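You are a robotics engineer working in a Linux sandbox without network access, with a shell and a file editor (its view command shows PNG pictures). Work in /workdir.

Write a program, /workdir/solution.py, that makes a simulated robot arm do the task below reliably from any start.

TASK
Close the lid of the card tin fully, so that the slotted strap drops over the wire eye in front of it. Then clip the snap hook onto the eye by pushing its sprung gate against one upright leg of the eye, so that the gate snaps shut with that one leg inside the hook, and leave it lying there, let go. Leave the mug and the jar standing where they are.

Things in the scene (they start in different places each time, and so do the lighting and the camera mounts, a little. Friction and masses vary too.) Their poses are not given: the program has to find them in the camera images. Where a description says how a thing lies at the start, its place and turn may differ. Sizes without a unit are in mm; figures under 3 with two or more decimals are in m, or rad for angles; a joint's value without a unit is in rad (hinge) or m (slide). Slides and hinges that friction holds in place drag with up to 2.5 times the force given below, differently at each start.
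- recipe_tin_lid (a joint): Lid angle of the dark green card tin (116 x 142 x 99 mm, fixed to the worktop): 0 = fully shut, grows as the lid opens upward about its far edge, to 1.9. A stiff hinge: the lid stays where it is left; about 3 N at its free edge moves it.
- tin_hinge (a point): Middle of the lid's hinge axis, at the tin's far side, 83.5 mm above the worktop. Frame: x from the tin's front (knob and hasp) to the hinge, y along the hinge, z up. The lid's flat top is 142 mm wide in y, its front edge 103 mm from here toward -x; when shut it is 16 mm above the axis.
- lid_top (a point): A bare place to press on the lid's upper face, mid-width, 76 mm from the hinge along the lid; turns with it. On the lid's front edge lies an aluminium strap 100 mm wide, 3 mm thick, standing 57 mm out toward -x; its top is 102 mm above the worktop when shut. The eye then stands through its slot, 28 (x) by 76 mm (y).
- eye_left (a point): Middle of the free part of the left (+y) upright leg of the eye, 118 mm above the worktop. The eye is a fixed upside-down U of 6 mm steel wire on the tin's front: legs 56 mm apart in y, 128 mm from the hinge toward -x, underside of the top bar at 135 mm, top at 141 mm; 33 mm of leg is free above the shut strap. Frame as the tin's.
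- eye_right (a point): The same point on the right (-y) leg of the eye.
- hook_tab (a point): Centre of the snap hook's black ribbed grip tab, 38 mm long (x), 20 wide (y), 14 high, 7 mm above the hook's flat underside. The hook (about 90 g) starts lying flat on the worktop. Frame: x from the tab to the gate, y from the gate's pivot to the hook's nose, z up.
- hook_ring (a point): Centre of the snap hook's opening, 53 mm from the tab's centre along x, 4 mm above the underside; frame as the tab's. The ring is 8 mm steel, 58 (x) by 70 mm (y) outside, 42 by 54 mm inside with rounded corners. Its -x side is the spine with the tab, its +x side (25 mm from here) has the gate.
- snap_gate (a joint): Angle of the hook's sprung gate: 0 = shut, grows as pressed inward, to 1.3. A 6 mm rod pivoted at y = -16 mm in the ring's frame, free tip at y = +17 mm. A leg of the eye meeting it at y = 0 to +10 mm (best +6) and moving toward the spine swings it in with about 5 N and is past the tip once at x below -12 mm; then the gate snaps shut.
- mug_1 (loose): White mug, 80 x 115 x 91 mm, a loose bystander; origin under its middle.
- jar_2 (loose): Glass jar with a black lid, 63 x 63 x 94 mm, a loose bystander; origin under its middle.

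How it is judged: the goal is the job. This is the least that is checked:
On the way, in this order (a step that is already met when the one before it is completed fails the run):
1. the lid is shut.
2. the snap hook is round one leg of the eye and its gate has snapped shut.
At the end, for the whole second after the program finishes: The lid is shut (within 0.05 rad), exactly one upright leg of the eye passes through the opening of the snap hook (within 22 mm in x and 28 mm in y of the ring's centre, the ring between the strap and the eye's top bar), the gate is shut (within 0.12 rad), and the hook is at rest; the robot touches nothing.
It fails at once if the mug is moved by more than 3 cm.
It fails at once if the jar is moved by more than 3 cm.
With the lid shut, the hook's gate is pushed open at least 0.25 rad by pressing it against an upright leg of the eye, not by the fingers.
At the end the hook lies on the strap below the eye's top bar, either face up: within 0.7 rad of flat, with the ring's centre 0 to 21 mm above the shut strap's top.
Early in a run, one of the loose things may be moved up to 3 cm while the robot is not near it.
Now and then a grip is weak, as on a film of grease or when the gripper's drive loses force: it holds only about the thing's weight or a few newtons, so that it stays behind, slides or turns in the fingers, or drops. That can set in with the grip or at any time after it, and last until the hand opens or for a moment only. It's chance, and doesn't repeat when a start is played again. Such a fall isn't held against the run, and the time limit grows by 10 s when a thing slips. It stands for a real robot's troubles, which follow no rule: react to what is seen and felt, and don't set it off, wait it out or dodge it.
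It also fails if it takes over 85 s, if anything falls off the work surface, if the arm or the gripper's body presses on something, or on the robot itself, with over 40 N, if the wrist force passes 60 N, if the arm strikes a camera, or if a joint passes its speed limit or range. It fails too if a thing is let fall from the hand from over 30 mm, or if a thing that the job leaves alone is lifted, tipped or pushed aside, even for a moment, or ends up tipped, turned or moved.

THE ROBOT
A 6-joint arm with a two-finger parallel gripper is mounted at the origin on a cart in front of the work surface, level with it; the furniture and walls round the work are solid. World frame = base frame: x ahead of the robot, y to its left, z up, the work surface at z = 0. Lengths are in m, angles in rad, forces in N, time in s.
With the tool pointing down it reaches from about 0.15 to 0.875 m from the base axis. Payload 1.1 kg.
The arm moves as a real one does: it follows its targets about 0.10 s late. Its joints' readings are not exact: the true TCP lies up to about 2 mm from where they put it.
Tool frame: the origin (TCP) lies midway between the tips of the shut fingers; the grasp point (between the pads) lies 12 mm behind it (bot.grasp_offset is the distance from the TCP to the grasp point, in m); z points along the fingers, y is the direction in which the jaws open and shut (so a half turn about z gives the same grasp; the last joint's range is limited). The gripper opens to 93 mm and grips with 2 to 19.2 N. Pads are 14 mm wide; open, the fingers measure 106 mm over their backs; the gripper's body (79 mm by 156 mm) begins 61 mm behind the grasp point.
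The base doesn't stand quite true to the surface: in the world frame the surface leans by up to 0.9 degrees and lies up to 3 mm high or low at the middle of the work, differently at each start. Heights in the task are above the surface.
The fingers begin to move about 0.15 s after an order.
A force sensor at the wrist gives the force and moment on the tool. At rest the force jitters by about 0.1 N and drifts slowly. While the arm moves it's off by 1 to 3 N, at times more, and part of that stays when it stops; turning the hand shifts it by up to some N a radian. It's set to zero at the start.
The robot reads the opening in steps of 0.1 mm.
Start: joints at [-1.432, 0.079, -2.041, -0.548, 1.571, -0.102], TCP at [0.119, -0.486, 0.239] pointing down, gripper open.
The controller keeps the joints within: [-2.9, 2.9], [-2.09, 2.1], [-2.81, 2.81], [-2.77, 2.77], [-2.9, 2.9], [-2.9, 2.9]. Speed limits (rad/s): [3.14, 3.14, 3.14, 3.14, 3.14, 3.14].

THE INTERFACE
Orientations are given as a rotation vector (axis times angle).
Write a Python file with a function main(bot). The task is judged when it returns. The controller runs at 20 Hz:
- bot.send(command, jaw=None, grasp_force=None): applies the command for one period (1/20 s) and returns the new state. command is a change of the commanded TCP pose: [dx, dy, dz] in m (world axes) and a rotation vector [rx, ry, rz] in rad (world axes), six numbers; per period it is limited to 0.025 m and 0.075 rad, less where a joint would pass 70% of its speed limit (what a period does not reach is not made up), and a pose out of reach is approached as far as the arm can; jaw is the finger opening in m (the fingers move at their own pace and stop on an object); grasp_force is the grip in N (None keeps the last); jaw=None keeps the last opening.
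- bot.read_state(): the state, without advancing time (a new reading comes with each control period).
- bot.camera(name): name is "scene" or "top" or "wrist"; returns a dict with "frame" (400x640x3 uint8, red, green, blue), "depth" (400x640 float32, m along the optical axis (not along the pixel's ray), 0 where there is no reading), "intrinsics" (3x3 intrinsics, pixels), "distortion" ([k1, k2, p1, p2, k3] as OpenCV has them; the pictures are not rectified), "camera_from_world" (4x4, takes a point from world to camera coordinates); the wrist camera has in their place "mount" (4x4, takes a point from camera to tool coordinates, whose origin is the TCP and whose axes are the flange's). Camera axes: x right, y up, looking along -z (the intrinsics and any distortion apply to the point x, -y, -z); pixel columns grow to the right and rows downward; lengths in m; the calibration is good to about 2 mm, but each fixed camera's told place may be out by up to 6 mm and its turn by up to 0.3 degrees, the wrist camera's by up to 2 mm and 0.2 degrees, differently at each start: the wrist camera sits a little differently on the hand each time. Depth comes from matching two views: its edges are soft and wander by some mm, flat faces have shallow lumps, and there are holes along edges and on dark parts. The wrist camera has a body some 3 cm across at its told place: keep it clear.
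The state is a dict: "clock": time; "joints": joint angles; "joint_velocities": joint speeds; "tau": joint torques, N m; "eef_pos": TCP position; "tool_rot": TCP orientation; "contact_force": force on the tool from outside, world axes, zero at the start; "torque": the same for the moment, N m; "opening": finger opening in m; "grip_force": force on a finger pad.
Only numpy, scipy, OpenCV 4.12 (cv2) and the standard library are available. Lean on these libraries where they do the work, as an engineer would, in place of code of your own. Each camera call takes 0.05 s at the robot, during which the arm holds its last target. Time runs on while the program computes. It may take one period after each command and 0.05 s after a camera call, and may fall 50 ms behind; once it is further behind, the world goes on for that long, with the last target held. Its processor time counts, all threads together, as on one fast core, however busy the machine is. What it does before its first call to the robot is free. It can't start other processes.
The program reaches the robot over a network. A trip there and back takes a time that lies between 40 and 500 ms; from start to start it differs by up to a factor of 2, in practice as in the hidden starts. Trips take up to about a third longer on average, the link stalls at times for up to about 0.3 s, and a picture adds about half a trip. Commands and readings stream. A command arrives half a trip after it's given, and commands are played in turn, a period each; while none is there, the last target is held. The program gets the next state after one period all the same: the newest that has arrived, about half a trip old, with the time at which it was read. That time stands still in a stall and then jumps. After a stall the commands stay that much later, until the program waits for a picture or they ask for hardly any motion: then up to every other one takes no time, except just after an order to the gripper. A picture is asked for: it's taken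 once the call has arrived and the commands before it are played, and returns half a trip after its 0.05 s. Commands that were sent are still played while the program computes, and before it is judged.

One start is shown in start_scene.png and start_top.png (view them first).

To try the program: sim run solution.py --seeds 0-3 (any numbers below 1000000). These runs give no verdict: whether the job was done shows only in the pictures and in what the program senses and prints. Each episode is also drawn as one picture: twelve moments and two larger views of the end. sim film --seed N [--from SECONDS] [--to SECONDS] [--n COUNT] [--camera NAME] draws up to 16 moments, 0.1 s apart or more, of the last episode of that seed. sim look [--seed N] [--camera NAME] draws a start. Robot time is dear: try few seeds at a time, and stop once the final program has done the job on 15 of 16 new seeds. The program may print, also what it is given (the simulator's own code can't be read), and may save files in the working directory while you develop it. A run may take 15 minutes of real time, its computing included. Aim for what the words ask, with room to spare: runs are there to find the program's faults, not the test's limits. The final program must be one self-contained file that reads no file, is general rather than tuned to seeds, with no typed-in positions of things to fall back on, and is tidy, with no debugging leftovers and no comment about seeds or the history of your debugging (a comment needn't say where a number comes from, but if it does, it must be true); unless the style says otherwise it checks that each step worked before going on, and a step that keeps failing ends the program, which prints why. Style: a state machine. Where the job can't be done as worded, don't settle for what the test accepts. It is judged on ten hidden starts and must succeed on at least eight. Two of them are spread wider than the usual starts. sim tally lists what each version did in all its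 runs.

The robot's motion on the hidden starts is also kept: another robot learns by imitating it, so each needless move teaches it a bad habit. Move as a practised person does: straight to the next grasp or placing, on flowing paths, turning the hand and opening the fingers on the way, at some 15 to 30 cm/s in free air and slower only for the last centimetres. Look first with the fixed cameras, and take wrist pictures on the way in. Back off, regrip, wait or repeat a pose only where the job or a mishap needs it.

View /workdir/start_scene.png

View /workdir/start_top.png

```bash
cd /workdir; ls -la; sim --help; sim run --help; sim look --help; sim film --help; nproc; python3 -V
```

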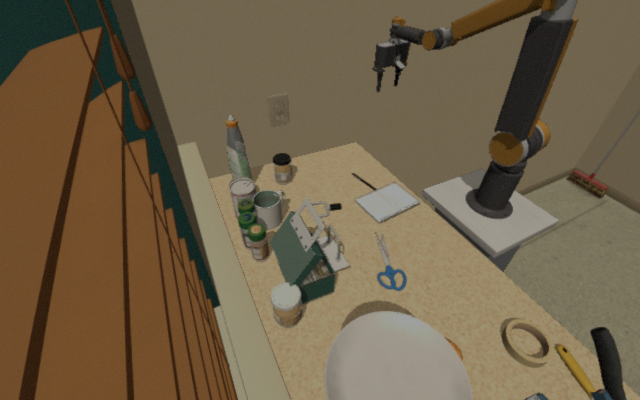

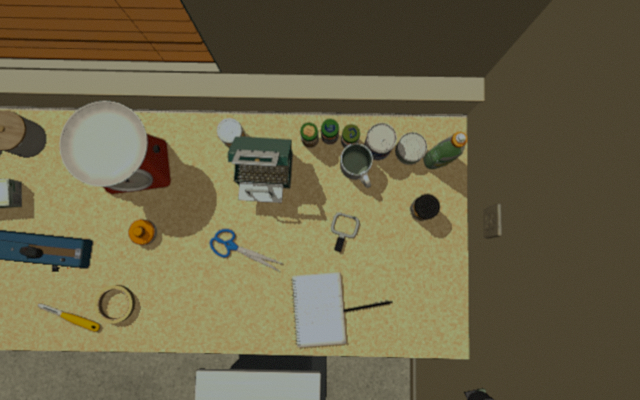

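```text
total 716
drwxr-xr-x  3 agent agent   4096 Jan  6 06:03 .
drwxr-xr-x 23 root  root    4096 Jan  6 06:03 ..
drwxr-xr-x  2 agent agent   4096 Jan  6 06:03 pics
-rw-r--r--  1 agent agent 363548 Jan  1  1970 start_scene.png
-rw-r--r--  1 agent agent 355683 Jan  1  1970 start_top.png
usage: sim [-h] {run,look,film,tally} ...

positional arguments:
  {run,look,film,tally}

options:
  -h, --help            show this help message and exit
usage: sim run [-h] [--seeds SEEDS] [--film] program

positional arguments:
  program

options:
  -h, --help     show this help message and exit
  --seeds SEEDS
  --film
usage: sim look [-h] [--seed SEED] [--camera CAMERA]

options:
  -h, --help       show this help message and exit
  --seed SEED
  --camera CAMERA
usage: sim film [-h] [--seed SEED] [--from START] [--to STOP] [--n N]
                [--camera CAMERA]

options:
  -h, --help       show this help message and exit
  --seed SEED
  --from START
  --to STOP
  --n N
  --camera CAMERA
4
Python 3.13.15
```

```bash
cd /workdir; for s in 1 2 3 4 5 6; do sim look --seed $s --camera top; done; sim look --seed 1 --camera wrist; ls pics; python3 -c "import matplotlib; print(matplotlib.__version__)"; pip list 2>/dev/null
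```

```text
picture: /workdir/pics/look_1.png
picture: /workdir/pics/look_2.png
picture: /workdir/pics/look_3.png
picture: /workdir/pics/look_4.png
picture: /workdir/pics/look_5.png
picture: /workdir/pics/look_6.png
picture: /workdir/pics/look_7.png
look_1.png
look_2.png
look_3.png
look_4.png
look_5.png
look_6.png
look_7.png
Traceback (most recent call last):
  File "<string>", line 1, in <module>
    import matplotlib; print(matplotlib.__version__)
    ^^^^^^^^^^^^^^^^^
ModuleNotFoundError: No module named 'matplotlib'
```

```bash
cd /workdir; python3 -c "
import cv2,numpy as np
im=[cv2.imread(f'pics/look_{i}.png') for i in range(1,8)]
print([i.shape for i in im])
cv2.imwrite('m.png',np.vstack([np.hstack(im[0:2]),np.hstack(im[2:4]),np.hstack(im[4:6])]))
"
```

View /workdir/m.png

View /workdir/pics/look_7.png

```text
[(400, 640, 3), (400, 640, 3), (400, 640, 3), (400, 640, 3), (400, 640, 3), (400, 640, 3), (400, 640, 3)]
```

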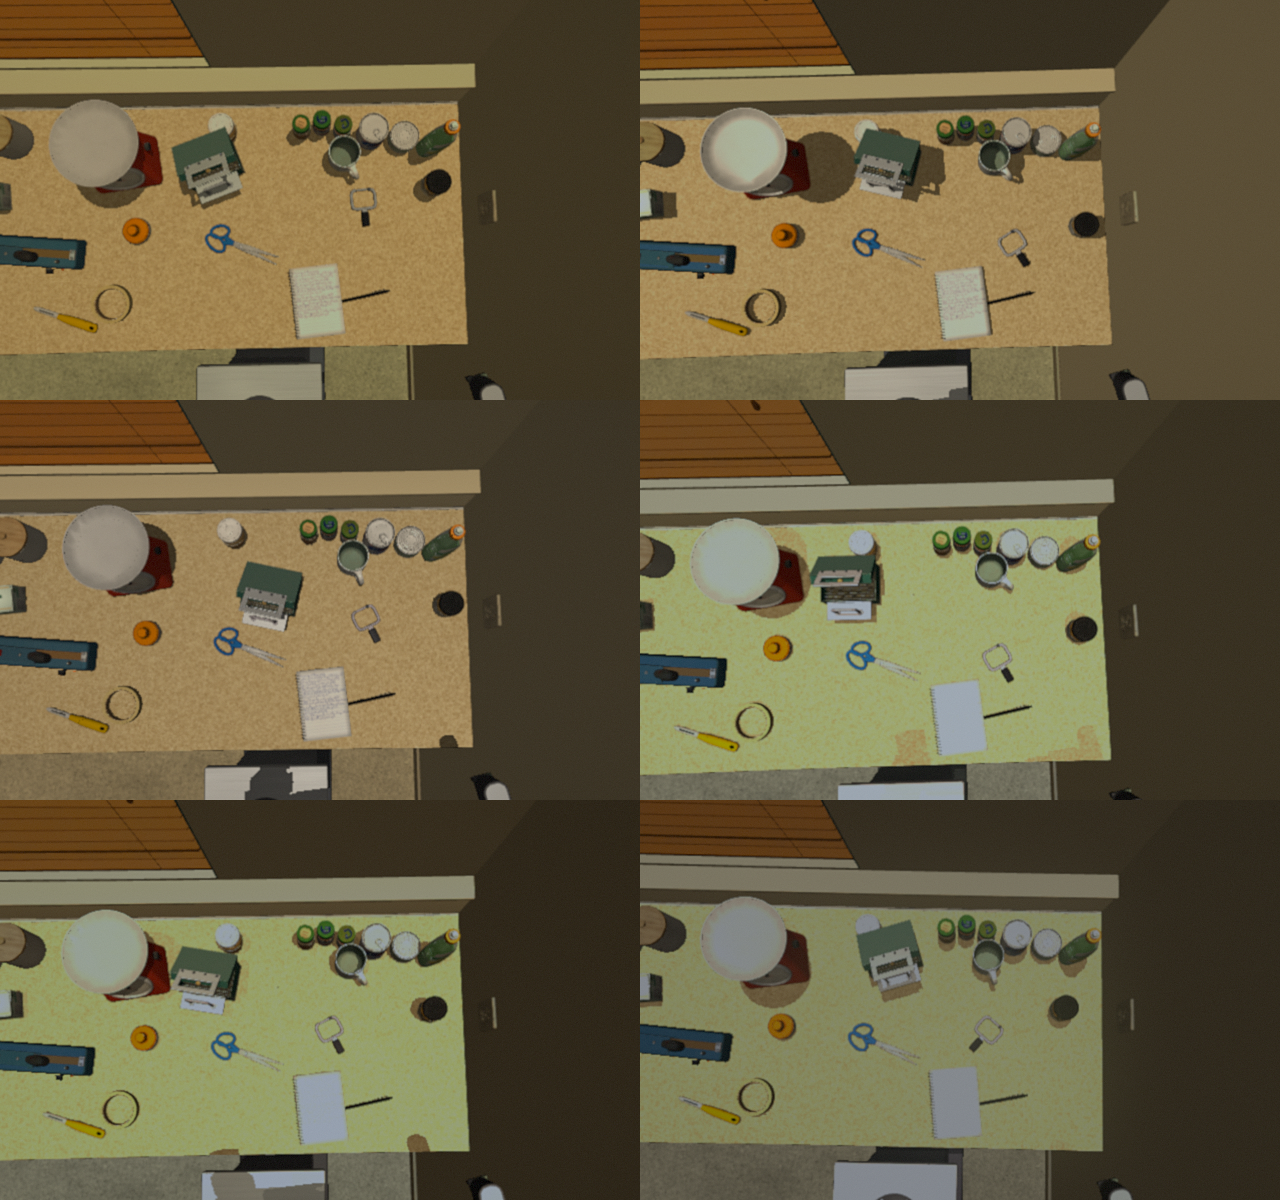

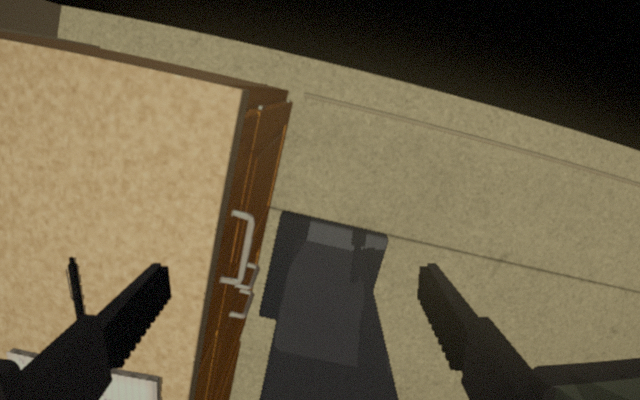

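```bash
cd /workdir; mkdir -p data; cat > grab.py <<'E'
import numpy as np, pickle, time
def main(bot):
    np.set_printoptions(precision=4,suppress=True)
    s=bot.read_state(); print(s, bot.grasp_offset)
    d={'s':s}
    for n in ('top','scene','wrist'):
        d[n]=bot.camera(n); print(n,bot.read_state()['clock'],{k:v for k,v in d[n].items() if k not in('frame','depth')})
    pickle.dump(d,open('data/start_%d.pkl'%(time.time()*1000%1e9),'wb'))
E
sim run grab.py --seeds 1-2; ls data
```

```text
seed 1: ran (2.42 s)
  peaks (forces smoothed over 0.04 s; joint_speed as a share of its limit): {'wrist_N': 0.03, 'joint_speed': 0.0}
  printed:
    {'clock': 0.0, 'joints': array([-1.4323,  0.0789, -2.0417, -0.5476,  1.5708, -0.1023]), 'joint_velocities': array([-0.0002, -0.0039,  0.0001, -0.0006,  0.0006,  0.0002]), 'tau': array([  0.1723, -12.3232,   8.5306,  -1.6991,   0.0517,   0.0451]), 'eef_pos': array([ 0.1192, -0.4849,  0.2377]), 'tool_rot': array([-2.471 ,  1.9376,  0.0025]), 'contact_force': array([0., 0., 0.]), 'torque': array([0.0074, 0.0049, 0.0028]), 'grip_force': 0.0, 'opening': 0.09314100000000002} 0.0115
    top 0.275 {'intrinsics': array([[539.6879,   0.    , 319.352 ],
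           [  0.    , 539.6879, 202.9531],
           [  0.    ,   0.    ,   1.    ]]), 'distortion': array([0.0309, 0.    , 0.    , 0.    , 0.    ]), 'camera_from_world': array([[-0.0192, -0.9998,  0.0062, -0.1454],
           [ 0.9976, -0.0187,  0.0671, -0.561 ],
           [-0.067 ,  0.0074,  0.9977, -1.3828],
           [ 0.    ,  0.    ,  0.    ,  1.    ]])}
    scene 0.6083 {'intrinsics': array([[307.1856,   0.    , 322.0707],
           [  0.    , 307.1856, 197.4895],
           [  0.    ,   0.    ,   1.    ]]), 'distortion': array([-0.0342,  0.    ,  0.    ,  0.    ,  0.    ]), 'camera_from_world': array([[-0.898 ,  0.4398,  0.01  ,  0.5982],
           [-0.2703, -0.5695,  0.7763,  0.0027],
           [ 0.3471,  0.6944,  0.6303, -1.0172],
           [ 0.    ,  0.    ,  0.    ,  1.    ]])}
    wrist 0.9583 {'intrinsics': array([[416.001 ,   0.    , 319.7568],
           [  0.    , 416.001 , 203.2236],
           [  0.    ,   0.    ,   1.    ]]), 'distortion': array([-0.1117,  0.    ,  0.    ,  0.    ,  0.    ]), 'mount': array([[ 0.0003,  0.9662,  0.2577,  0.0663],
           [ 1.    , -0.0003, -0.    ,  0.0085],
           [ 0.    ,  0.2577, -0.9662, -0.1425],
           [ 0.    ,  0.    ,  0.    ,  1.    ]])}
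seed 2: ran (2.11 s)
  peaks (forces smoothed over 0.04 s; joint_speed as a share of its limit): {'wrist_N': 0.04, 'joint_speed': 0.0}
  printed:
    {'clock': 0.0, 'joints': array([-1.4323,  0.0789, -2.0417, -0.5476,  1.5708, -0.1023]), 'joint_velocities': array([-0.0001, -0.0044,  0.0005, -0.0012,  0.0002, -0.0006]), 'tau': array([ -0.0236, -12.2468,   8.549 ,  -1.7139,  -0.0074,  -0.0348]), 'eef_pos': array([ 0.1192, -0.4849,  0.2377]), 'tool_rot': array([-2.471 ,  1.9376,  0.0025]), 'contact_force': array([0., 0., 0.]), 'torque': array([-0.0001,  0.0011,  0.0008]), 'grip_force': 0.0, 'opening': 0.09314100000000002} 0.0115
    top 0.2417 {'intrinsics': array([[539.6879,   0.    , 319.352 ],
           [  0.    , 539.6879, 202.9531],
           [  0.    ,   0.    ,   1.    ]]), 'distortion': array([0.0309, 0.    , 0.    , 0.    , 0.    ]), 'camera_from_world': array([[-0.0293, -0.9994, -0.0163, -0.1332],
           [ 0.9942, -0.0308,  0.1028, -0.5804],
           [-0.1033, -0.0132,  0.9946, -1.3947],
           [ 0.    ,  0.    ,  0.    ,  1.    ]])}
    scene 0.5 {'intrinsics': array([[307.1856,   0.    , 322.0707],
           [  0.    , 307.1856, 197.4895],
           [  0.    ,   0.    ,   1.    ]]), 'distortion': array([-0.0342,  0.    ,  0.    ,  0.    ,  0.    ]), 'camera_from_world': array([[-0.8969,  0.4421,  0.0086,  0.5811],
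           [-0.2769, -0.5769,  0.7685, -0.0193],
           [ 0.3447,  0.6869,  0.6398, -1.0001],
           [ 0.    ,  0.    ,  0.    ,  1.    ]])}
    wrist 0.7083 {'intrinsics': array([[416.001 ,   0.    , 319.7568],
           [  0.    , 416.001 , 203.2236],
           [  0.    ,   0.    ,   1.    ]]), 'distortion': array([-0.1117,  0.    ,  0.    ,  0.    ,  0.    ]), 'mount': array([[ 0.0003,  0.9662,  0.2577,  0.0663],
           [ 1.    , -0.0003, -0.    ,  0.0085],
           [ 0.    ,  0.2577, -0.9662, -0.1425],
           [ 0.    ,  0.    ,  0.    ,  1.    ]])}
2 run
start_215516920.pkl
start_215518454.pkl
```

```bash
cd /workdir; cat > lib.py <<'E'
import numpy as np, cv2, pickle
from scipy.spatial.transform import Rotation as R
np.set_printoptions(precision=4,suppress=True,linewidth=160)
def rays(c):
    u,v=np.meshgrid(np.arange(640.),np.arange(400.))
    n=cv2.undistortPoints(np.stack([u,v],-1).reshape(-1,1,2),c['intrinsics'],c['distortion']).reshape(400,640,2)
    return np.dstack([n[...,0],-n[...,1],-np.ones((400,640))])
def pose(c,s=None):
    if 'mount' in c:
        T=np.eye(4);T[:3,:3]=R.from_rotvec(s['tool_rot']).as_matrix();T[:3,3]=s['eef_pos'];return T@c['mount']
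    return np.linalg.inv(c['camera_from_world'])
def cloud(c,s=None):
    T=pose(c,s);return (rays(c)*c['depth'][...,None])@T[:3,:3].T+T[:3,3]
def col(z,lo,hi,ok):
    im=cv2.applyColorMap((np.clip((z-lo)/(hi-lo),0,1)*255).astype(np.uint8),cv2.COLORMAP_TURBO);im[~ok]=0;return im
E
cat > v.py <<'E'
from lib import *
import glob
d=pickle.load(open(sorted(glob.glob('data/start*'))[0],'rb'))
o=[]
for n,(a,b,c,e) in (('top',(90,250,150,400)),('scene',(170,330,200,450))):
    P=cloud(d[n]);print(pose(d[n]))
    o.append(cv2.resize(np.hstack([d[n]['frame'][a:b,c:e,::-1],col(P[...,2],-.02,.22,d[n]['depth']>0)[a:b,c:e]]),None,fx=3.5,fy=3.5,interpolation=cv2.INTER_NEAREST))
cv2.imwrite('m.png',np.vstack(o))
P=cloud(d['top'])
for u,v in((210,150),(215,190),(363,200),(345,155),(438,182),(95,140),(222,124),(460,105),(465,340),(135,230)):print(u,v,P[v,u])
E
python3 v.py
```

View /workdir/m.png

```text
[[-0.0293  0.9942 -0.1033  0.4291]
 [-0.9994 -0.0308 -0.0132 -0.1694]
 [-0.0163  0.1028  0.9946  1.4446]
 [ 0.      0.      0.      1.    ]]
[[-0.8969 -0.2769  0.3447  0.8606]
 [ 0.4421 -0.5769  0.6869  0.4189]
 [ 0.0086  0.7685  0.6398  0.6497]
 [ 0.      0.      0.      1.    ]]
210 150 [0.7319 0.1418 0.0066]
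215 190 [0.6224 0.1297 0.0052]
363 200 [ 0.5833 -0.2677  0.0016]
345 155 [ 0.7068 -0.2235  0.0051]
438 182 [ 0.6259 -0.4708 -0.0002]
95 140 [0.7191 0.3619 0.2181]
222 124 [0.7779 0.0899 0.1024]
460 105 [ 0.8326 -0.5385  0.0095]
465 340 [ 0.209  -0.5189 -0.0018]
135 230 [0.5201 0.3383 0.0222]
```

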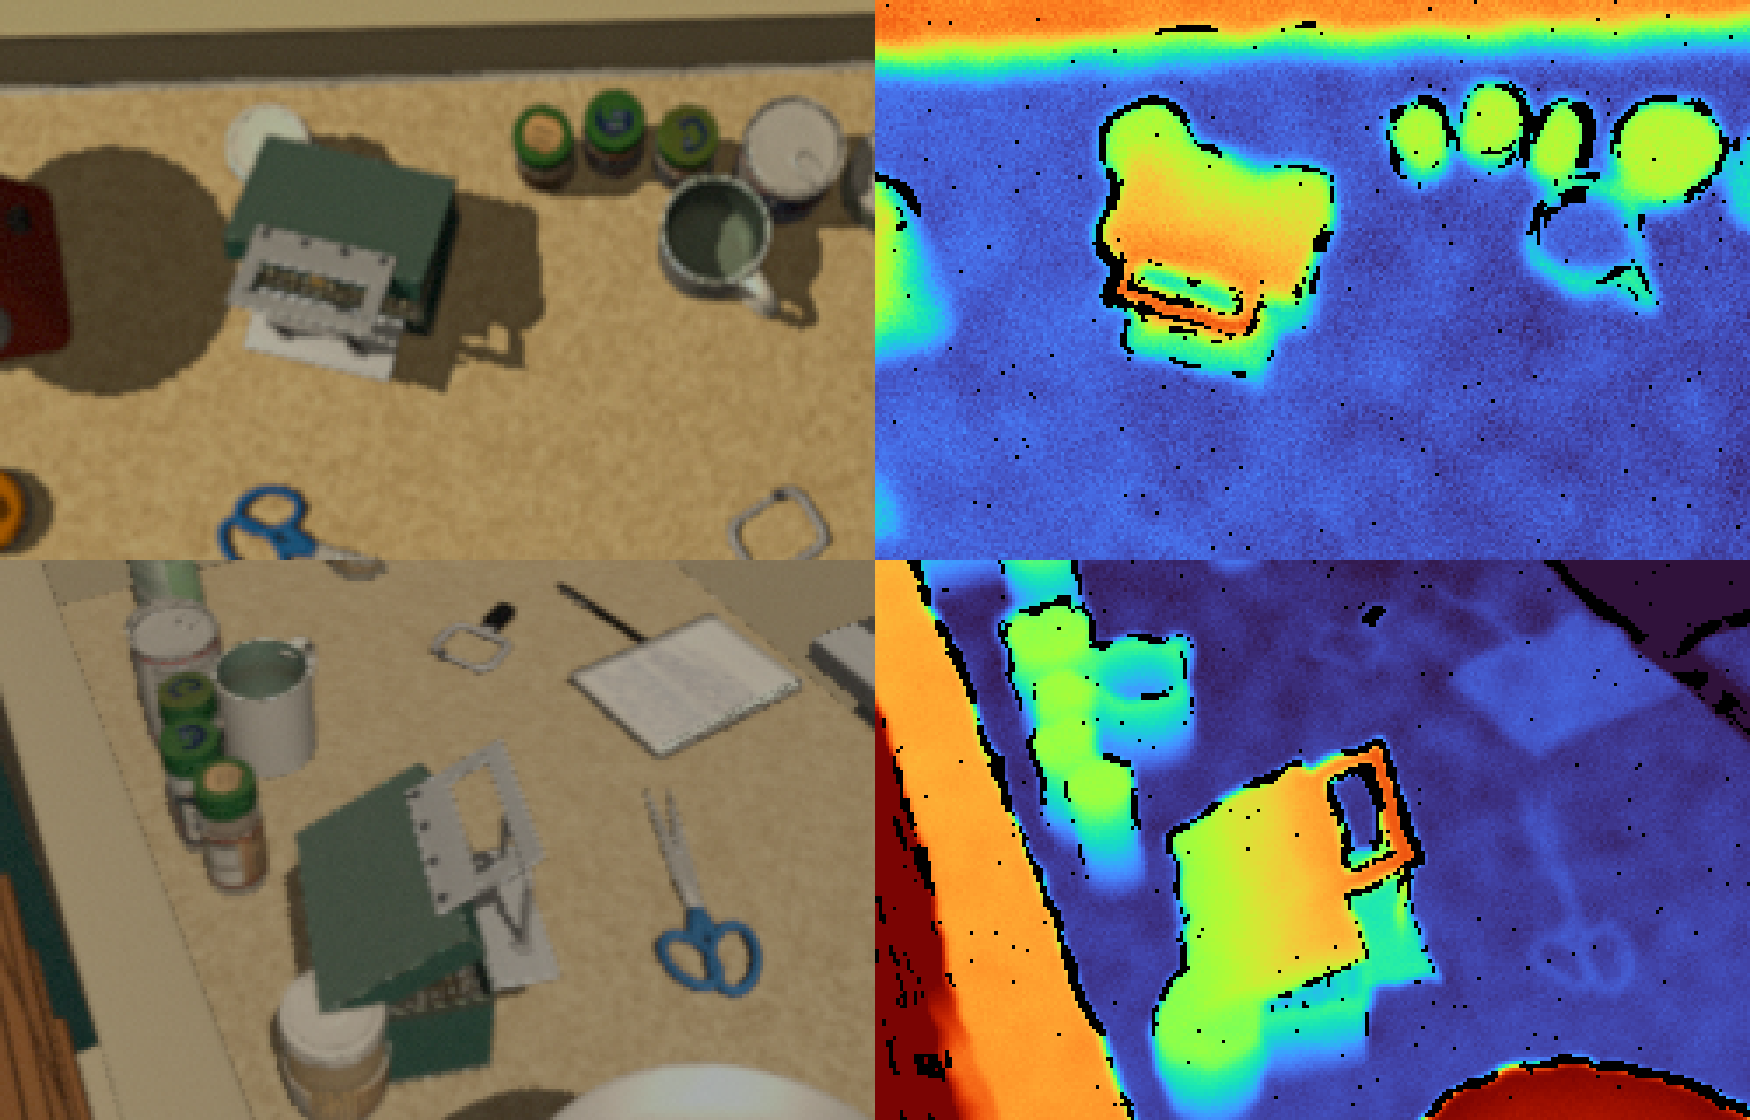

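```bash
cd /workdir; rm data/*; cat > grab.py <<'E'
import numpy as np, pickle, glob
def main(bot):
    d={'s':bot.read_state()}
    for n in ('top','scene'):
        d[n]=bot.camera(n)
    print(bot.read_state()['clock'])
    import time
    pickle.dump(d,open('data/start_%d.pkl'%(d['top']['camera_from_world'][0,3]*-1e6),'wb'))
E
sim run grab.py --seeds 0-15 | grep -v -e peaks -e printed | paste - -; ls -tr data
cat > v.py <<'E'
from lib import *
import glob,os
o=[]
for f in sorted(glob.glob('data/start*'),key=os.path.getmtime):
    d=pickle.load(open(f,'rb'))
    o.append(cv2.resize(np.hstack([d['top']['frame'][100:290,150:420,::-1],d['scene']['frame'][160:350,220:400,::-1]]),None,fx=1,fy=1))
cv2.imwrite('m.png',np.vstack([np.hstack(o[i:i+4]) for i in range(0,16,4)]))
E
python3 v.py
```

View /workdir/m.png

```text
seed 0: ran (1.94 s)	    0.5417
seed 1: ran (2.05 s)	    0.6083
seed 2: ran (1.87 s)	    0.5
seed 3: ran (1.97 s)	    0.5667
seed 4: ran (2.05 s)	    0.6667
seed 5: ran (1.87 s)	    0.5167
seed 6: ran (1.84 s)	    0.475
seed 7: ran (1.8 s)	    0.4417
seed 8: ran (2.2 s)	    0.7583
seed 9: ran (1.83 s)	    0.4667
seed 10: ran (1.91 s)	    0.525
seed 11: ran (2.18 s)	    0.7833
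seed 12: ran (1.91 s)	    0.5167
seed 13: ran (2.02 s)	    0.5833
seed 14: ran (2.07 s)	    0.6333
seed 15: ran (1.97 s)	    0.5583
16 run	
start_133213.pkl
start_145427.pkl
start_143960.pkl
start_139923.pkl
start_142645.pkl
start_141360.pkl
start_173978.pkl
start_167540.pkl
start_139625.pkl
start_145934.pkl
start_155701.pkl
start_154576.pkl
start_170679.pkl
start_131004.pkl
start_132157.pkl
start_138702.pkl
```

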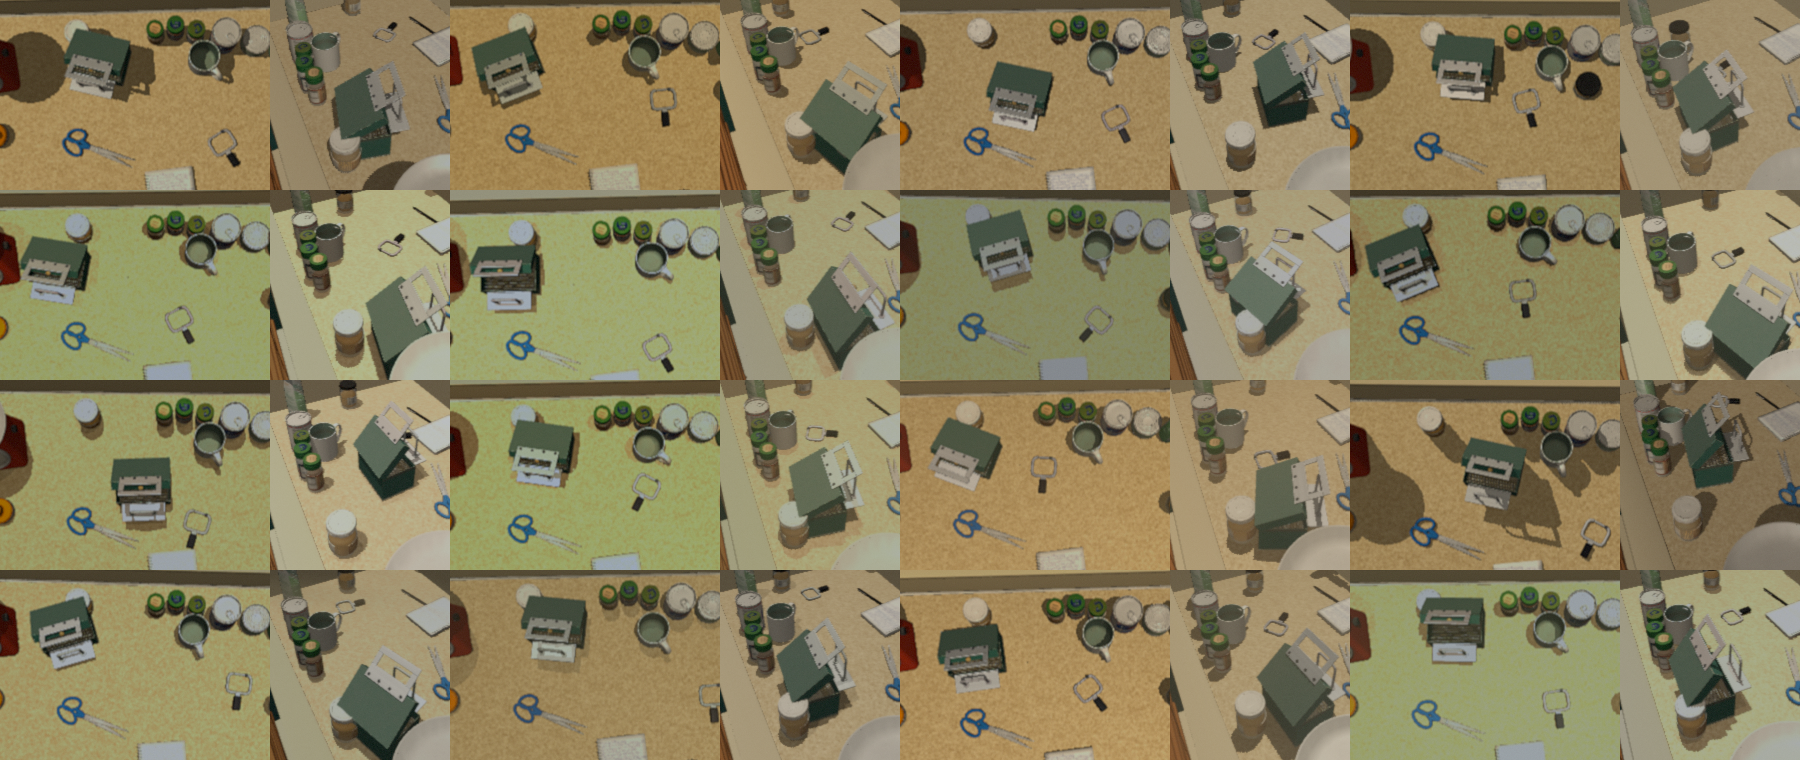

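```bash
cd /workdir; cat > v.py <<'E'
from lib import *
import glob,os
from scipy import ndimage as ndi
o=[]
rng=np.random.default_rng(0)
for f in sorted(glob.glob('data/start*'),key=os.path.getmtime):
    d=pickle.load(open(f,'rb'));row=[]
    for n in('top','scene'):
        c=d[n];P=cloud(c);im=cv2.blur(c['frame'],(3,3)).astype(float)+1;T=pose(c)
        ok=(c['depth']>0)&(P[...,0]>.25)&(P[...,0]<.82)&(abs(P[...,1])<.5)
        t=P[ok&(abs(P[...,2])<.02)][::20]
        for tol in(.02,.008,.005,.004):
            A=np.c_[t[:,:2],np.ones(len(t))];pl=np.linalg.lstsq(A,t[:,2],rcond=None)[0];t=t[abs(A@pl-t[:,2])<tol]
        g=ok&(im[...,1]>1.13*im[...,0])&(im[...,2]>.55*im[...,1])&(P[...,2]>.085)&(P[...,2]<.23)
        g=cv2.morphologyEx(g.astype(np.uint8),cv2.MORPH_OPEN,np.ones((3,3)))
        l,k=ndi.label(g);g=l==1+np.argmax(np.bincount(l.ravel())[1:])
        Q=P[ndi.binary_erosion(g)];best=None
        for i in range(100):
            a,b,e=Q[rng.choice(len(Q),3,replace=False)];nn=np.cross(b-a,e-a);nn/=np.linalg.norm(nn)+1e-12
            m=abs((Q-a)@nn)<.003
            if best is None or m.sum()>best.sum():best=m
        q=Q[best];c0=q.mean(0);nn=np.linalg.svd(q-c0,full_matrices=False)[2][2];nn*=np.sign(nn[0])
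        th=np.arccos(nn[2]);yaw=np.arctan2(nn[1],nn[0])
        ey=np.array([-np.sin(yaw),np.cos(yaw),0]);er=np.cross(nn,ey)
        m=g&(abs((P-c0)@nn)<.005);W=P[m]
        print(n,pl,'n',len(q),'th %.2f yaw %.2f'%(th,yaw),'y',np.percentile(W@ey,[1,99]),'r',np.percentile(W@er,[1,99]),'z',np.percentile(W[:,2],[1,99]),'off %.4f'%(c0@nn))
        v=c['frame'][...,::-1].copy();v[m]=v[m]//2+[0,0,120]
        row.append(v[100:290,150:420] if n=='top' else v[160:350,220:400])
    o.append(np.hstack(row))
    P=cloud(d['top']);b=P[(P[...,2]>.17)&(P[...,0]<.8)&(P[...,0]>.4)&(P[...,1]>.24)&(P[...,1]<.5)&(d['top']['depth']>0)];print('  bowl',b.min(0),b.max(0))
cv2.imwrite('m.png',np.vstack([np.hstack(o[i:i+4]) for i in range(0,16,4)]))
for z in (.1,.2,.3,.4,.5,.6):
  m=(abs(P[...,2]-z)<.03)&(P[...,0]>.8)&(abs(P[...,1])<.3); print(z,np.percentile(P[m][:,0],[2,50]) if m.any() else 0)
E
python3 v.py
```

View /workdir/m.png

```text
top [0.0056 0.0125 0.    ] n 696 th 0.53 yaw -0.30 y [0.1644 0.299 ] r [-0.557  -0.4702] z [0.1014 0.1475] off 0.4479
scene [ 0.0041  0.0149 -0.0076] n 1480 th 0.55 yaw -0.29 y [0.1633 0.2972] r [-0.5504 -0.4537] z [0.0937 0.1438] off 0.4462
  bowl [0.4331 0.252  0.1702] [0.7998 0.4999 0.3001]
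top [-0.0131  0.0024  0.0097] n 735 th 0.61 yaw 0.31 y [-0.1555 -0.0284] r [-0.5418 -0.4497] z [0.0953 0.1502] off 0.4977
scene [-0.0106  0.0027  0.0022] n 191 th 1.60 yaw -0.02 y [0.4924 0.5114] r [0.2114 0.2386] z [0.1977 0.2249] off 0.4477
  bowl [0.4292 0.2529 0.1703] [0.7956 0.4998 0.2965]
top [ 0.0131 -0.0009 -0.0057] n 788 th 0.60 yaw -0.24 y [0.0477 0.1746] r [-0.4757 -0.3843] z [0.1007 0.1552] off 0.4475
scene [ 0.018   0.0012 -0.0138] n 1167 th 0.58 yaw -0.21 y [0.0412 0.176 ] r [-0.4872 -0.3965] z [0.0952 0.1473] off 0.4383
  bowl [0.4227 0.2467 0.1701] [0.7907 0.5    0.2892]
top [-0.0002  0.0086  0.005 ] n 854 th 0.57 yaw -0.09 y [-0.0009  0.1304] r [-0.5736 -0.4787] z [0.0978 0.1509] off 0.4900
scene [-0.0036  0.013   0.0085] n 120 th 0.10 yaw -0.60 y [0.2476 0.3235] r [-0.7324 -0.6882] z [0.1004 0.1107] off 0.1763
  bowl [0.4318 0.2525 0.1707] [0.7991 0.4999 0.3042]
top [-0.0031  0.014  -0.002 ] n 729 th 0.72 yaw -0.22 y [0.2032 0.338 ] r [-0.4391 -0.3432] z [0.0925 0.158 ] off 0.5112
scene [-0.0016  0.0115  0.0026] n 87 th 1.66 yaw 0.08 y [0.4422 0.4574] r [0.2537 0.2745] z [0.2092 0.2298] off 0.4778
  bowl [0.4317 0.2525 0.1702] [0.7965 0.4998 0.2957]
top [-0.0113 -0.0027  0.0037] n 506 th 1.00 yaw -0.02 y [0.0641 0.1992] r [-0.3082 -0.2101] z [0.0888 0.1725] off 0.6492
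scene [-0.0094 -0.003   0.0086] n 160 th 1.52 yaw -0.24 y [0.5751 0.5934] r [0.187 0.212] z [0.2046 0.2298] off 0.3430
  bowl [0.4277 0.2493 0.1702] [0.7944 0.4999 0.2947]
top [-0.0086  0.0006  0.006 ] n 800 th 0.49 yaw 0.35 y [-0.2855 -0.1581] r [-0.5885 -0.4903] z [0.0954 0.1424] off 0.4233
scene [-0.0099  0.003   0.0084] n 114 th 2.92 yaw -0.01 y [-0.1996 -0.1332] r [0.7513 0.7885] z [0.0979 0.1111] off 0.0653
  bowl [0.432  0.2492 0.1701] [0.7993 0.4996 0.2971]
top [0.011  0.0132 0.0046] n 700 th 0.69 yaw 0.33 y [-0.17   -0.0421] r [-0.477 -0.384] z [0.111  0.1711] off 0.5388
scene [ 0.0056  0.0135 -0.0054] n 123 th 3.04 yaw 0.65 y [-0.6326 -0.5723] r [0.4692 0.5244] z [0.0948 0.1051] off -0.0485
  bowl [0.4265 0.2432 0.1702] [0.7942 0.4997 0.3068]
top [-0.011  -0.0063  0.01  ] n 614 th 0.86 yaw 0.03 y [-0.1435 -0.0197] r [-0.3379 -0.246 ] z [0.1014 0.1708] off 0.5483
scene [-0.0092 -0.001   0.0034] n 885 th 0.84 yaw 0.04 y [-0.146  -0.0153] r [-0.3473 -0.2542] z [0.0923 0.1622] off 0.5295
  bowl [0.4391 0.2559 0.1702] [0.7999 0.4993 0.2947]
top [-0.0063 -0.0012  0.0132] n 842 th 0.54 yaw -0.17 y [0.0822 0.2075] r [-0.5613 -0.469 ] z [0.1044 0.1532] off 0.4582
scene [-0.0007 -0.0036 -0.0051] n 24 th 0.16 yaw -0.44 y [0.1299 0.1644] r [-0.7678 -0.7261] z [0.0914 0.1017] off 0.2221
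  bowl [0.434  0.2485 0.1701] [0.798  0.4999 0.3048]
top [-0.0072  0.01    0.0127] n 158 th 1.70 yaw -0.41 y [-0.1476 -0.1098] r [0.1926 0.3144] z [0.0901 0.2112] off 0.7862
scene [-0.0083  0.0084  0.0076] n 32 th 3.02 yaw 1.47 y [-0.7947 -0.7689] r [-0.1004 -0.0559] z [0.0974 0.1066] off -0.1132
  bowl [0.4357 0.2455 0.1701] [0.8    0.4999 0.3032]
top [ 0.0043 -0.006  -0.0018] n 594 th 0.91 yaw -0.25 y [0.0122 0.1409] r [-0.342  -0.2552] z [0.0976 0.1659] off 0.6004
scene [ 0.0025 -0.0067 -0.0045] n 706 th 0.89 yaw -0.19 y [-0.0262  0.1064] r [-0.3638 -0.2689] z [0.0932 0.1673] off 0.5958
  bowl [0.4202 0.2438 0.1701] [0.791  0.4999 0.2931]
top [ 0.0142 -0.005  -0.0065] n 714 th 0.72 yaw 0.37 y [-0.2095 -0.0764] r [-0.4959 -0.3931] z [0.0962 0.1633] off 0.5604
scene [ 0.0139 -0.0097 -0.0113] n 2561 th 0.68 yaw 0.32 y [-0.1727 -0.0372] r [-0.5166 -0.4228] z [0.0936 0.1536] off 0.5438
  bowl [0.4339 0.2501 0.17  ] [0.7985 0.499  0.2903]
top [-0.0056  0.0046  0.0145] n 692 th 0.68 yaw -0.05 y [-0.016   0.1136] r [-0.5083 -0.4159] z [0.1116 0.1709] off 0.5580
scene [-0.0061  0.0041  0.0077] n 1429 th 0.69 yaw -0.10 y [0.0232 0.1552] r [-0.5046 -0.4108] z [0.1003 0.1615] off 0.5483
  bowl [0.4356 0.2481 0.1702] [0.7999 0.4998 0.3074]
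top [ 0.0071 -0.0057 -0.0026] n 805 th 0.76 yaw 0.09 y [-0.0325  0.1013] r [-0.449  -0.3459] z [0.0955 0.168 ] off 0.5573
scene [ 0.0091 -0.0023 -0.0096] n 63 th 3.08 yaw -0.01 y [-0.1911 -0.1432] r [0.7522 0.7892] z [0.0986 0.1061] off -0.0591
  bowl [0.4272 0.2556 0.1701] [0.7932 0.4997 0.2892]
top [0.0007 0.014  0.0017] n 432 th 1.01 yaw -0.05 y [-0.0145  0.1172] r [-0.3313 -0.228 ] z [0.0874 0.1746] off 0.6915
scene [ 0.0035  0.0151 -0.006 ] n 1251 th 0.90 yaw -0.04 y [-0.0214  0.1136] r [-0.3944 -0.2977] z [0.0941 0.1703] off 0.6526
  bowl [0.4281 0.2534 0.1707] [0.7986 0.4997 0.3014]
0.1 [0.8228 0.8279]
0.2 [0.8756 0.8828]
0.3 [0.8742 0.8816]
0.4 [0.873  0.8795]
0.5 [0.8751 0.8791]
0.6 0
```

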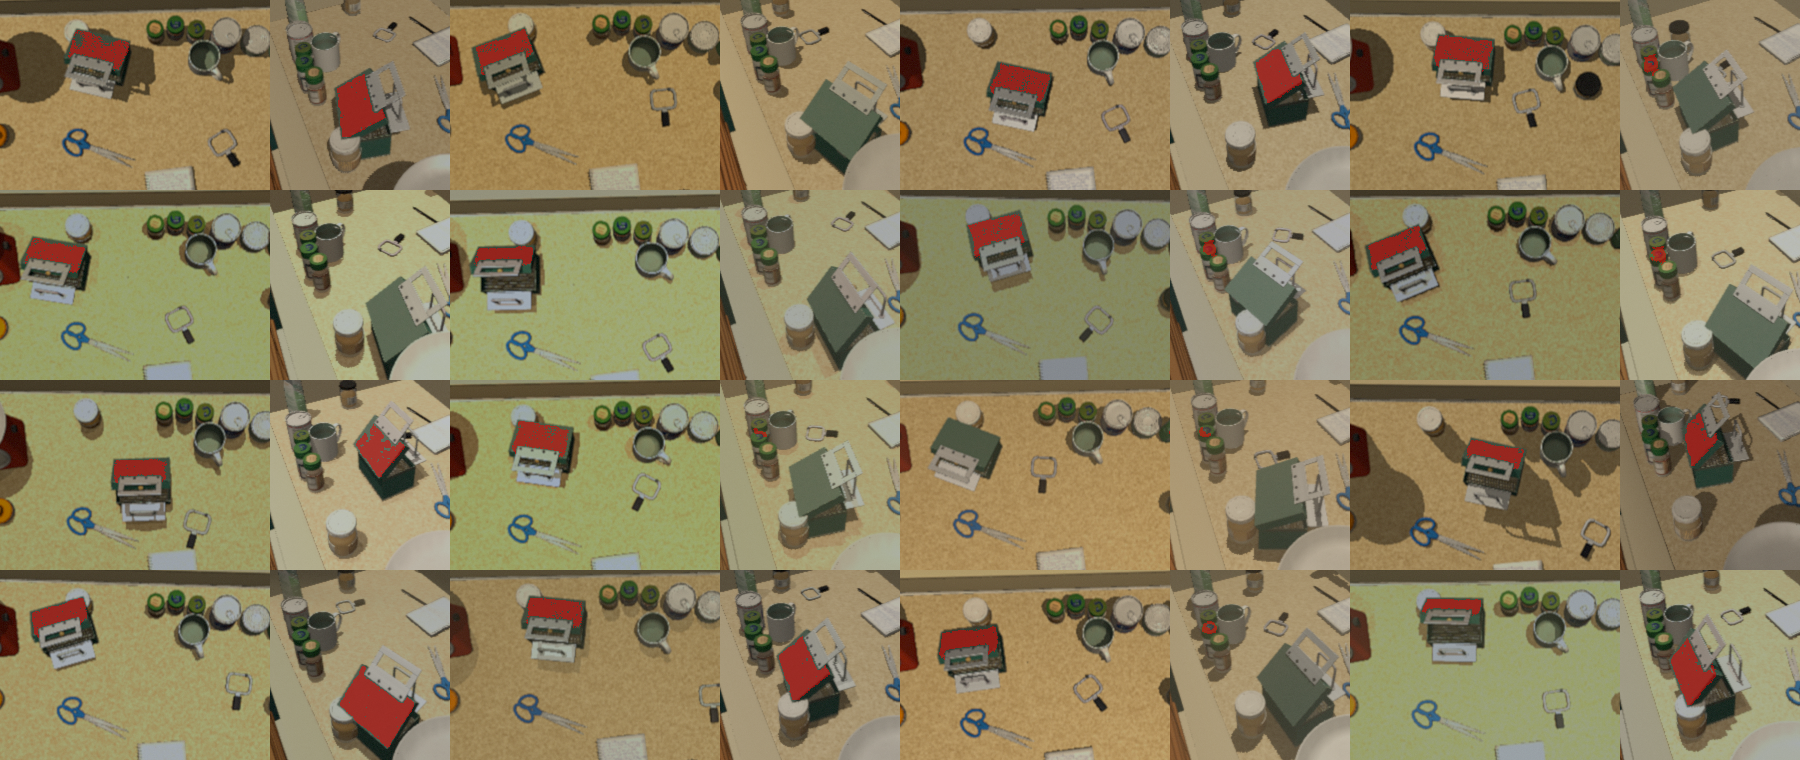

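```bash
cd /workdir; cat > p1.py <<'E'
import cv2
import numpy as np
from scipy import ndimage
from scipy.optimize import least_squares
from scipy.spatial import cKDTree
from scipy.spatial.transform import Rotation

cv2.setNumThreads(1)

# Tin, in the hinge's frame. "Reach" is measured from the hinge along the lid.
HINGE_HEIGHT = 0.0835
LID_FACE = 0.016
LID_REACH = (-0.003, 0.103)
LID_HALF = 0.071
STRAP_FACE = 0.0185
STRAP_REACH = (0.088, 0.160)
STRAP_HALF = 0.050
SLOT_REACH = (0.114, 0.142)
SLOT_HALF = 0.038

WORK_X = (0.24, 0.81)
WORK_Y = (-0.56, 0.50)


def frame(position, rotvec=(0.0, 0.0, 0.0)):
    """A 4x4 pose."""
    pose = np.eye(4)
    pose[:3, :3] = Rotation.from_rotvec(rotvec).as_matrix()
    pose[:3, 3] = position
    return pose


def apply(pose, points):
    return np.asarray(points) @ pose[:3, :3].T + pose[:3, 3]


def heading(pose):
    return np.arctan2(pose[1, 0], pose[0, 0])


def fit_plane(points, tolerances):
    """Centre and upward normal of a plane, trimming outliers in stages."""
    keep = points
    for tolerance in tolerances:
        centre = keep.mean(0)
        normal = np.linalg.eigh(np.cov(keep.T))[1][:, 0]
        near = points[np.abs((points - centre) @ normal) < tolerance]
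        if len(near) < 10:
            break
        keep = near
    return centre, normal * np.sign(normal[2])


class View:
    """One picture with its camera's pose in the world."""

    def __init__(self, shot, tool=None):
        self.rgb, self.depth = shot["frame"], shot["depth"]
        self.matrix = np.asarray(shot["intrinsics"], float)
        self.distortion = np.asarray(shot["distortion"], float)
        pose = np.linalg.inv(shot["camera_from_world"]) if tool is None else tool @ shot["mount"]
        self.pose = pose @ np.diag([1.0, -1.0, -1.0, 1.0])
        self.inverse = np.linalg.inv(self.pose)

    def cloud(self):
        """World point of every pixel, NaN where there is no depth."""
        rays = cv2.initInverseRectificationMap(self.matrix, self.distortion, None, np.eye(3),
                                               self.depth.shape[::-1], cv2.CV_32FC2)[0]
        depth = np.where(self.depth > 0, self.depth, np.nan)[..., None]
        return apply(self.pose, np.dstack([rays * depth, depth]))

    def project(self, points):
        """Pixels and optical depths of world points."""
        local = apply(self.inverse, points)
        depth = np.maximum(local[..., 2:], 1e-3)
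        flat = np.clip(local[..., :2] / depth, -1.5, 1.5)
        flat = flat * (1 + self.distortion[0] * (flat ** 2).sum(-1, keepdims=True))
        return flat * np.diag(self.matrix)[:2] + self.matrix[:2, 2], depth[..., 0]

    def resample(self, image, points, interpolation=cv2.INTER_LINEAR):
        """The image's values at a 2-D array of world points."""
        pixels = self.project(points)[0].astype(np.float32)
        return cv2.remap(image, pixels, None, interpolation)

    def beyond(self, points):
        """How far behind each point of a 2-D array the seen surface lies (NaN: unseen)."""
        seen = self.resample(self.depth, points, cv2.INTER_NEAREST)
        return np.where(seen > 0, seen - self.project(points)[1], np.nan)


def grid(xs, ys):
    """Points of the plane z = 0; rows follow y and columns x."""
    x, y = np.meshgrid(xs, ys)
    return np.dstack([x, y, np.zeros_like(x)])


def in_work_area(points):
    x, y = points[..., 0], points[..., 1]
    return (x > WORK_X[0]) & (x < WORK_X[1]) & (y > WORK_Y[0]) & (y < WORK_Y[1])


def find_worktop(cloud):
    """A frame lying in the worktop, with its origin under the world's."""
    points = cloud[::3, ::3].reshape(-1, 3)
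    points = points[in_work_area(points) & (np.abs(points[:, 2]) < 0.03)]
    centre, normal = fit_plane(points, (0.012, 0.007, 0.005, 0.005))
    return frame([0, 0, centre @ normal / normal[2]], np.cross([0, 0, 1], normal))


def lid_template(cell, turn):
    """+1 on the lid and strap, -1 just off them, centred 80 mm from the hinge."""
    span = np.arange(-0.105, 0.105 + cell / 2, cell)
    points = apply(frame([-0.08, 0, 0], [0, 0, -turn]), grid(span, span))
    reach, side = -points[..., 0], np.abs(points[..., 1])

    def box(extent, half):
        return (reach > extent[0]) & (reach < extent[1]) & (side < half)

    solid = (box(LID_REACH, LID_HALF) | box(STRAP_REACH, STRAP_HALF)) & ~box(SLOT_REACH, SLOT_HALF)
    near = ndimage.distance_transform_edt(~solid) * cell < 0.015
    return (2.0 * solid - near).astype(np.float32) / near.sum()


LID_CELL = 0.003
LID_TEMPLATES = [(turn, lid_template(LID_CELL, turn)) for turn in np.linspace(-0.12, 0.12, 9)]


def match_lid(view, cloud, centre, normal):
    """Fit the lid's outline to the plane near (centre, normal): score, hinge frame, angle."""
    points = cloud[np.linalg.norm(cloud - centre, axis=-1) < 0.06]
    points = points[np.abs((points - centre) @ normal) < 0.015]
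    if len(points) < 100:
        return 0.0, None, None
    centre, normal = fit_plane(points, (0.008, 0.005, 0.004, 0.003, 0.003))
    across = np.cross([0, 0, 1], normal) if normal[2] < 0.99 else np.cross(normal, [1, 0, 0])
    across /= np.linalg.norm(across)
    plane = frame(centre)
    plane[:3, :3] = np.column_stack([np.cross(across, normal), across, normal])
    span = np.arange(-0.18, 0.18, LID_CELL)
    facing = abs(normal @ view.pose[:3, 2])
    gap = view.beyond(apply(plane, grid(span, span))) * max(facing, 0.4)
    evidence = (np.abs(gap) < 0.007).astype(np.float32) - (gap > 0.007)
    best = (0.0, None)
    for turn, template in LID_TEMPLATES:
        _, score, _, corner = cv2.minMaxLoc(cv2.matchTemplate(evidence, template, cv2.TM_CCORR))
        if score > best[0]:
            x, y = span[np.array(corner) + len(template) // 2]
            best = (score, plane @ frame([x, y, 0], [0, 0, turn]) @ frame([0.08, 0, -LID_FACE]))
    score, lid = best
    if lid is None:
        return 0.0, None, None
    yaw = np.arctan2(-lid[0, 1], lid[1, 1])
    return score, frame(lid[:3, 3], [0, 0, yaw]), np.arccos(normal[2])


def find_tin(top, scene):
    """The hinge frame, the lid's angle and the worktop frame, or None."""
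    cloud = top.cloud()
    worktop = find_worktop(cloud)
    height = apply(np.linalg.inv(worktop), cloud)[..., 2]
    valid = np.isfinite(height)
    smooth = cv2.GaussianBlur(np.nan_to_num(cloud), (0, 0), 1.5)
    smooth /= cv2.GaussianBlur(valid * 1.0, (0, 0), 1.5)[..., None] + 1e-9
    normals = np.cross(np.gradient(smooth, axis=0), np.gradient(smooth, axis=1))
    normals /= np.linalg.norm(normals, axis=-1, keepdims=True) + 1e-12
    sloping = (in_work_area(cloud) & (height > 0.09) & (height < 0.21)
               & (normals[..., 0] > 0.2) & (np.abs(normals[..., 1]) < normals[..., 0]))
    labels, _ = ndimage.label(ndimage.binary_opening(sloping, np.ones((3, 5))))
    sizes = np.bincount(labels.ravel())[1:]
    found = []
    for label in 1 + np.argsort(-sizes)[:4]:
        patch = fit_plane(cloud[labels == label], (0.006, 0.004, 0.003))
        score, hinge, angle = match_lid(top, cloud, *patch)
        if hinge is not None:
            rise = apply(np.linalg.inv(worktop), hinge[:3, 3])[2]
            if abs(rise - HINGE_HEIGHT) < 0.025:
                found.append((score, hinge, angle))
    if not found:
        return None
    score, hinge, angle = max(found, key=lambda entry: entry[0])
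    lid = hinge @ frame([0, 0, 0], [0, angle, 0])
    second = match_lid(scene, scene.cloud(), apply(lid, [-0.05, 0, LID_FACE]), lid[:3, 2])
    print('%.2f %.2f'%(score,second[0]), hinge[:3,3], '%.3f %.3f'%(heading(hinge), angle), '| d',second[1][:3,3]-hinge[:3,3], '%.3f %.3f'%(heading(second[1])-heading(hinge), second[2]-angle), apply(np.linalg.inv(worktop), hinge[:3, 3])[2].round(4))
    if second[0] > 0.4 and np.linalg.norm(second[1][:3, 3] - hinge[:3, 3]) < 0.03:
        hinge = frame((hinge[:3, 3] + second[1][:3, 3]) / 2,
                      [0, 0, (heading(hinge) + heading(second[1])) / 2])
        angle = (angle + second[2]) / 2
    return hinge, angle, worktop
E
cat > v.py <<'E'
from lib import *
from p1 import *
import glob,os,time
for f in sorted(glob.glob('data/start*'),key=os.path.getmtime):
    d=pickle.load(open(f,'rb'));t=time.process_time()
    r=find_tin(View(d['top']),View(d['scene']));dt=time.process_time()-t
print(dt)
E
python3 v.py
```

```text
Traceback (most recent call last):
  File "/workdir/v.py", line 6, in <module>
    r=find_tin(View(d['top']),View(d['scene']));dt=time.process_time()-t
  File "/workdir/p1.py", line 173, in find_tin
    score, hinge, angle = match_lid(top, cloud, *patch)
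                          ~~~~~~~~~^^^^^^^^^^^^^^^^^^^^
  File "/workdir/p1.py", line 145, in match_lid
    _, score, _, corner = cv2.minMaxLoc(cv2.matchTemplate(evidence, template, cv2.TM_CCORR))
                                        ~~~~~~~~~~~~~~~~~^^^^^^^^^^^^^^^^^^^^^^^^^^^^^^^^^^
cv2.error: OpenCV(4.12.0) /io/opencv/modules/imgproc/src/templmatch.cpp:1168: error: (-215:Assertion failed) (depth == CV_8U || depth == CV_32F) && type == _templ.type() && _img.dims() <= 2 in function 'matchTemplate'
```

```bash
cd /workdir; sed -i 's|return (2.0 \* solid - near).astype(np.float32) / near.sum()|return ((2.0 * solid - near) / near.sum()).astype(np.float32)|' p1.py; python3 v.py
```

```text
0.57 0.72 [0.7414 0.0121 0.0842] -0.313 0.577 | d [-0.0085  0.0127 -0.0041] 0.084 -0.016 0.0797
0.59 0.70 [0.7142 0.1391 0.0829] 0.358 0.618 | d [ 0.006  -0.0054 -0.006 ] -0.008 0.035 0.0823
0.62 0.71 [ 0.6468 -0.0375  0.088 ] -0.274 0.614 | d [ 0.0036  0.016  -0.0059] 0.104 0.002 0.0852
0.64 0.70 [ 0.7406 -0.0012  0.0875] -0.105 0.603 | d [-0.0083  0.0006  0.0027] 0.022 -0.028 0.0827
0.65 0.75 [0.6999 0.1231 0.0803] -0.192 0.762 | d [ 0.0059 -0.0008  0.0064] 0.002 -0.032 0.0829
0.69 0.77 [0.7007 0.1147 0.0856] -0.014 0.984 | d [0.0036 0.0048 0.0027] 0.024 -0.019 0.0903
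0.60 0.71 [0.7449 0.0311 0.0827] 0.262 0.525 | d [0.0009 0.0115 0.0028] 0.068 -0.010 0.0832
0.58 0.73 [0.6993 0.1355 0.0966] 0.408 0.698 | d [-0.0058 -0.0062 -0.0102] -0.055 0.019 0.0818
0.62 0.69 [ 0.6238 -0.0521  0.0947] 0.096 0.876 | d [-0.0078 -0.0024 -0.0102] -0.034 -0.009 0.0911
0.57 0.72 [0.7298 0.0194 0.089 ] -0.247 0.537 | d [-0.0026  0.0088 -0.0099] 0.119 0.004 0.0803
0.60 0.74 [0.7121 0.0671 0.091 ] -0.420 0.473 | d [-0.      0.0097 -0.0049] 0.057 0.021 0.083
0.63 0.72 [ 0.6723 -0.0862  0.0885] -0.207 0.885 | d [ 0.0044  0.0001 -0.0059] -0.019 0.005 0.0872
0.66 0.73 [0.7333 0.1286 0.0863] 0.314 0.720 | d [-0.0042  0.0014 -0.0039] 0.006 -0.008 0.0834
0.59 0.68 [0.7417 0.0052 0.0969] -0.127 0.683 | d [-0.0075  0.0099 -0.0092] 0.011 0.034 0.0865
0.64 0.79 [0.6903 0.0998 0.0855] 0.101 0.801 | d [ 0.0041  0.0003 -0.0044] 0.006 -0.037 0.0837
0.68 0.70 [0.7384 0.021  0.1001] 0.003 0.983 | d [ 0.0072 -0.0006 -0.0184] -0.013 -0.028 0.0978
0.5532309479999995
```

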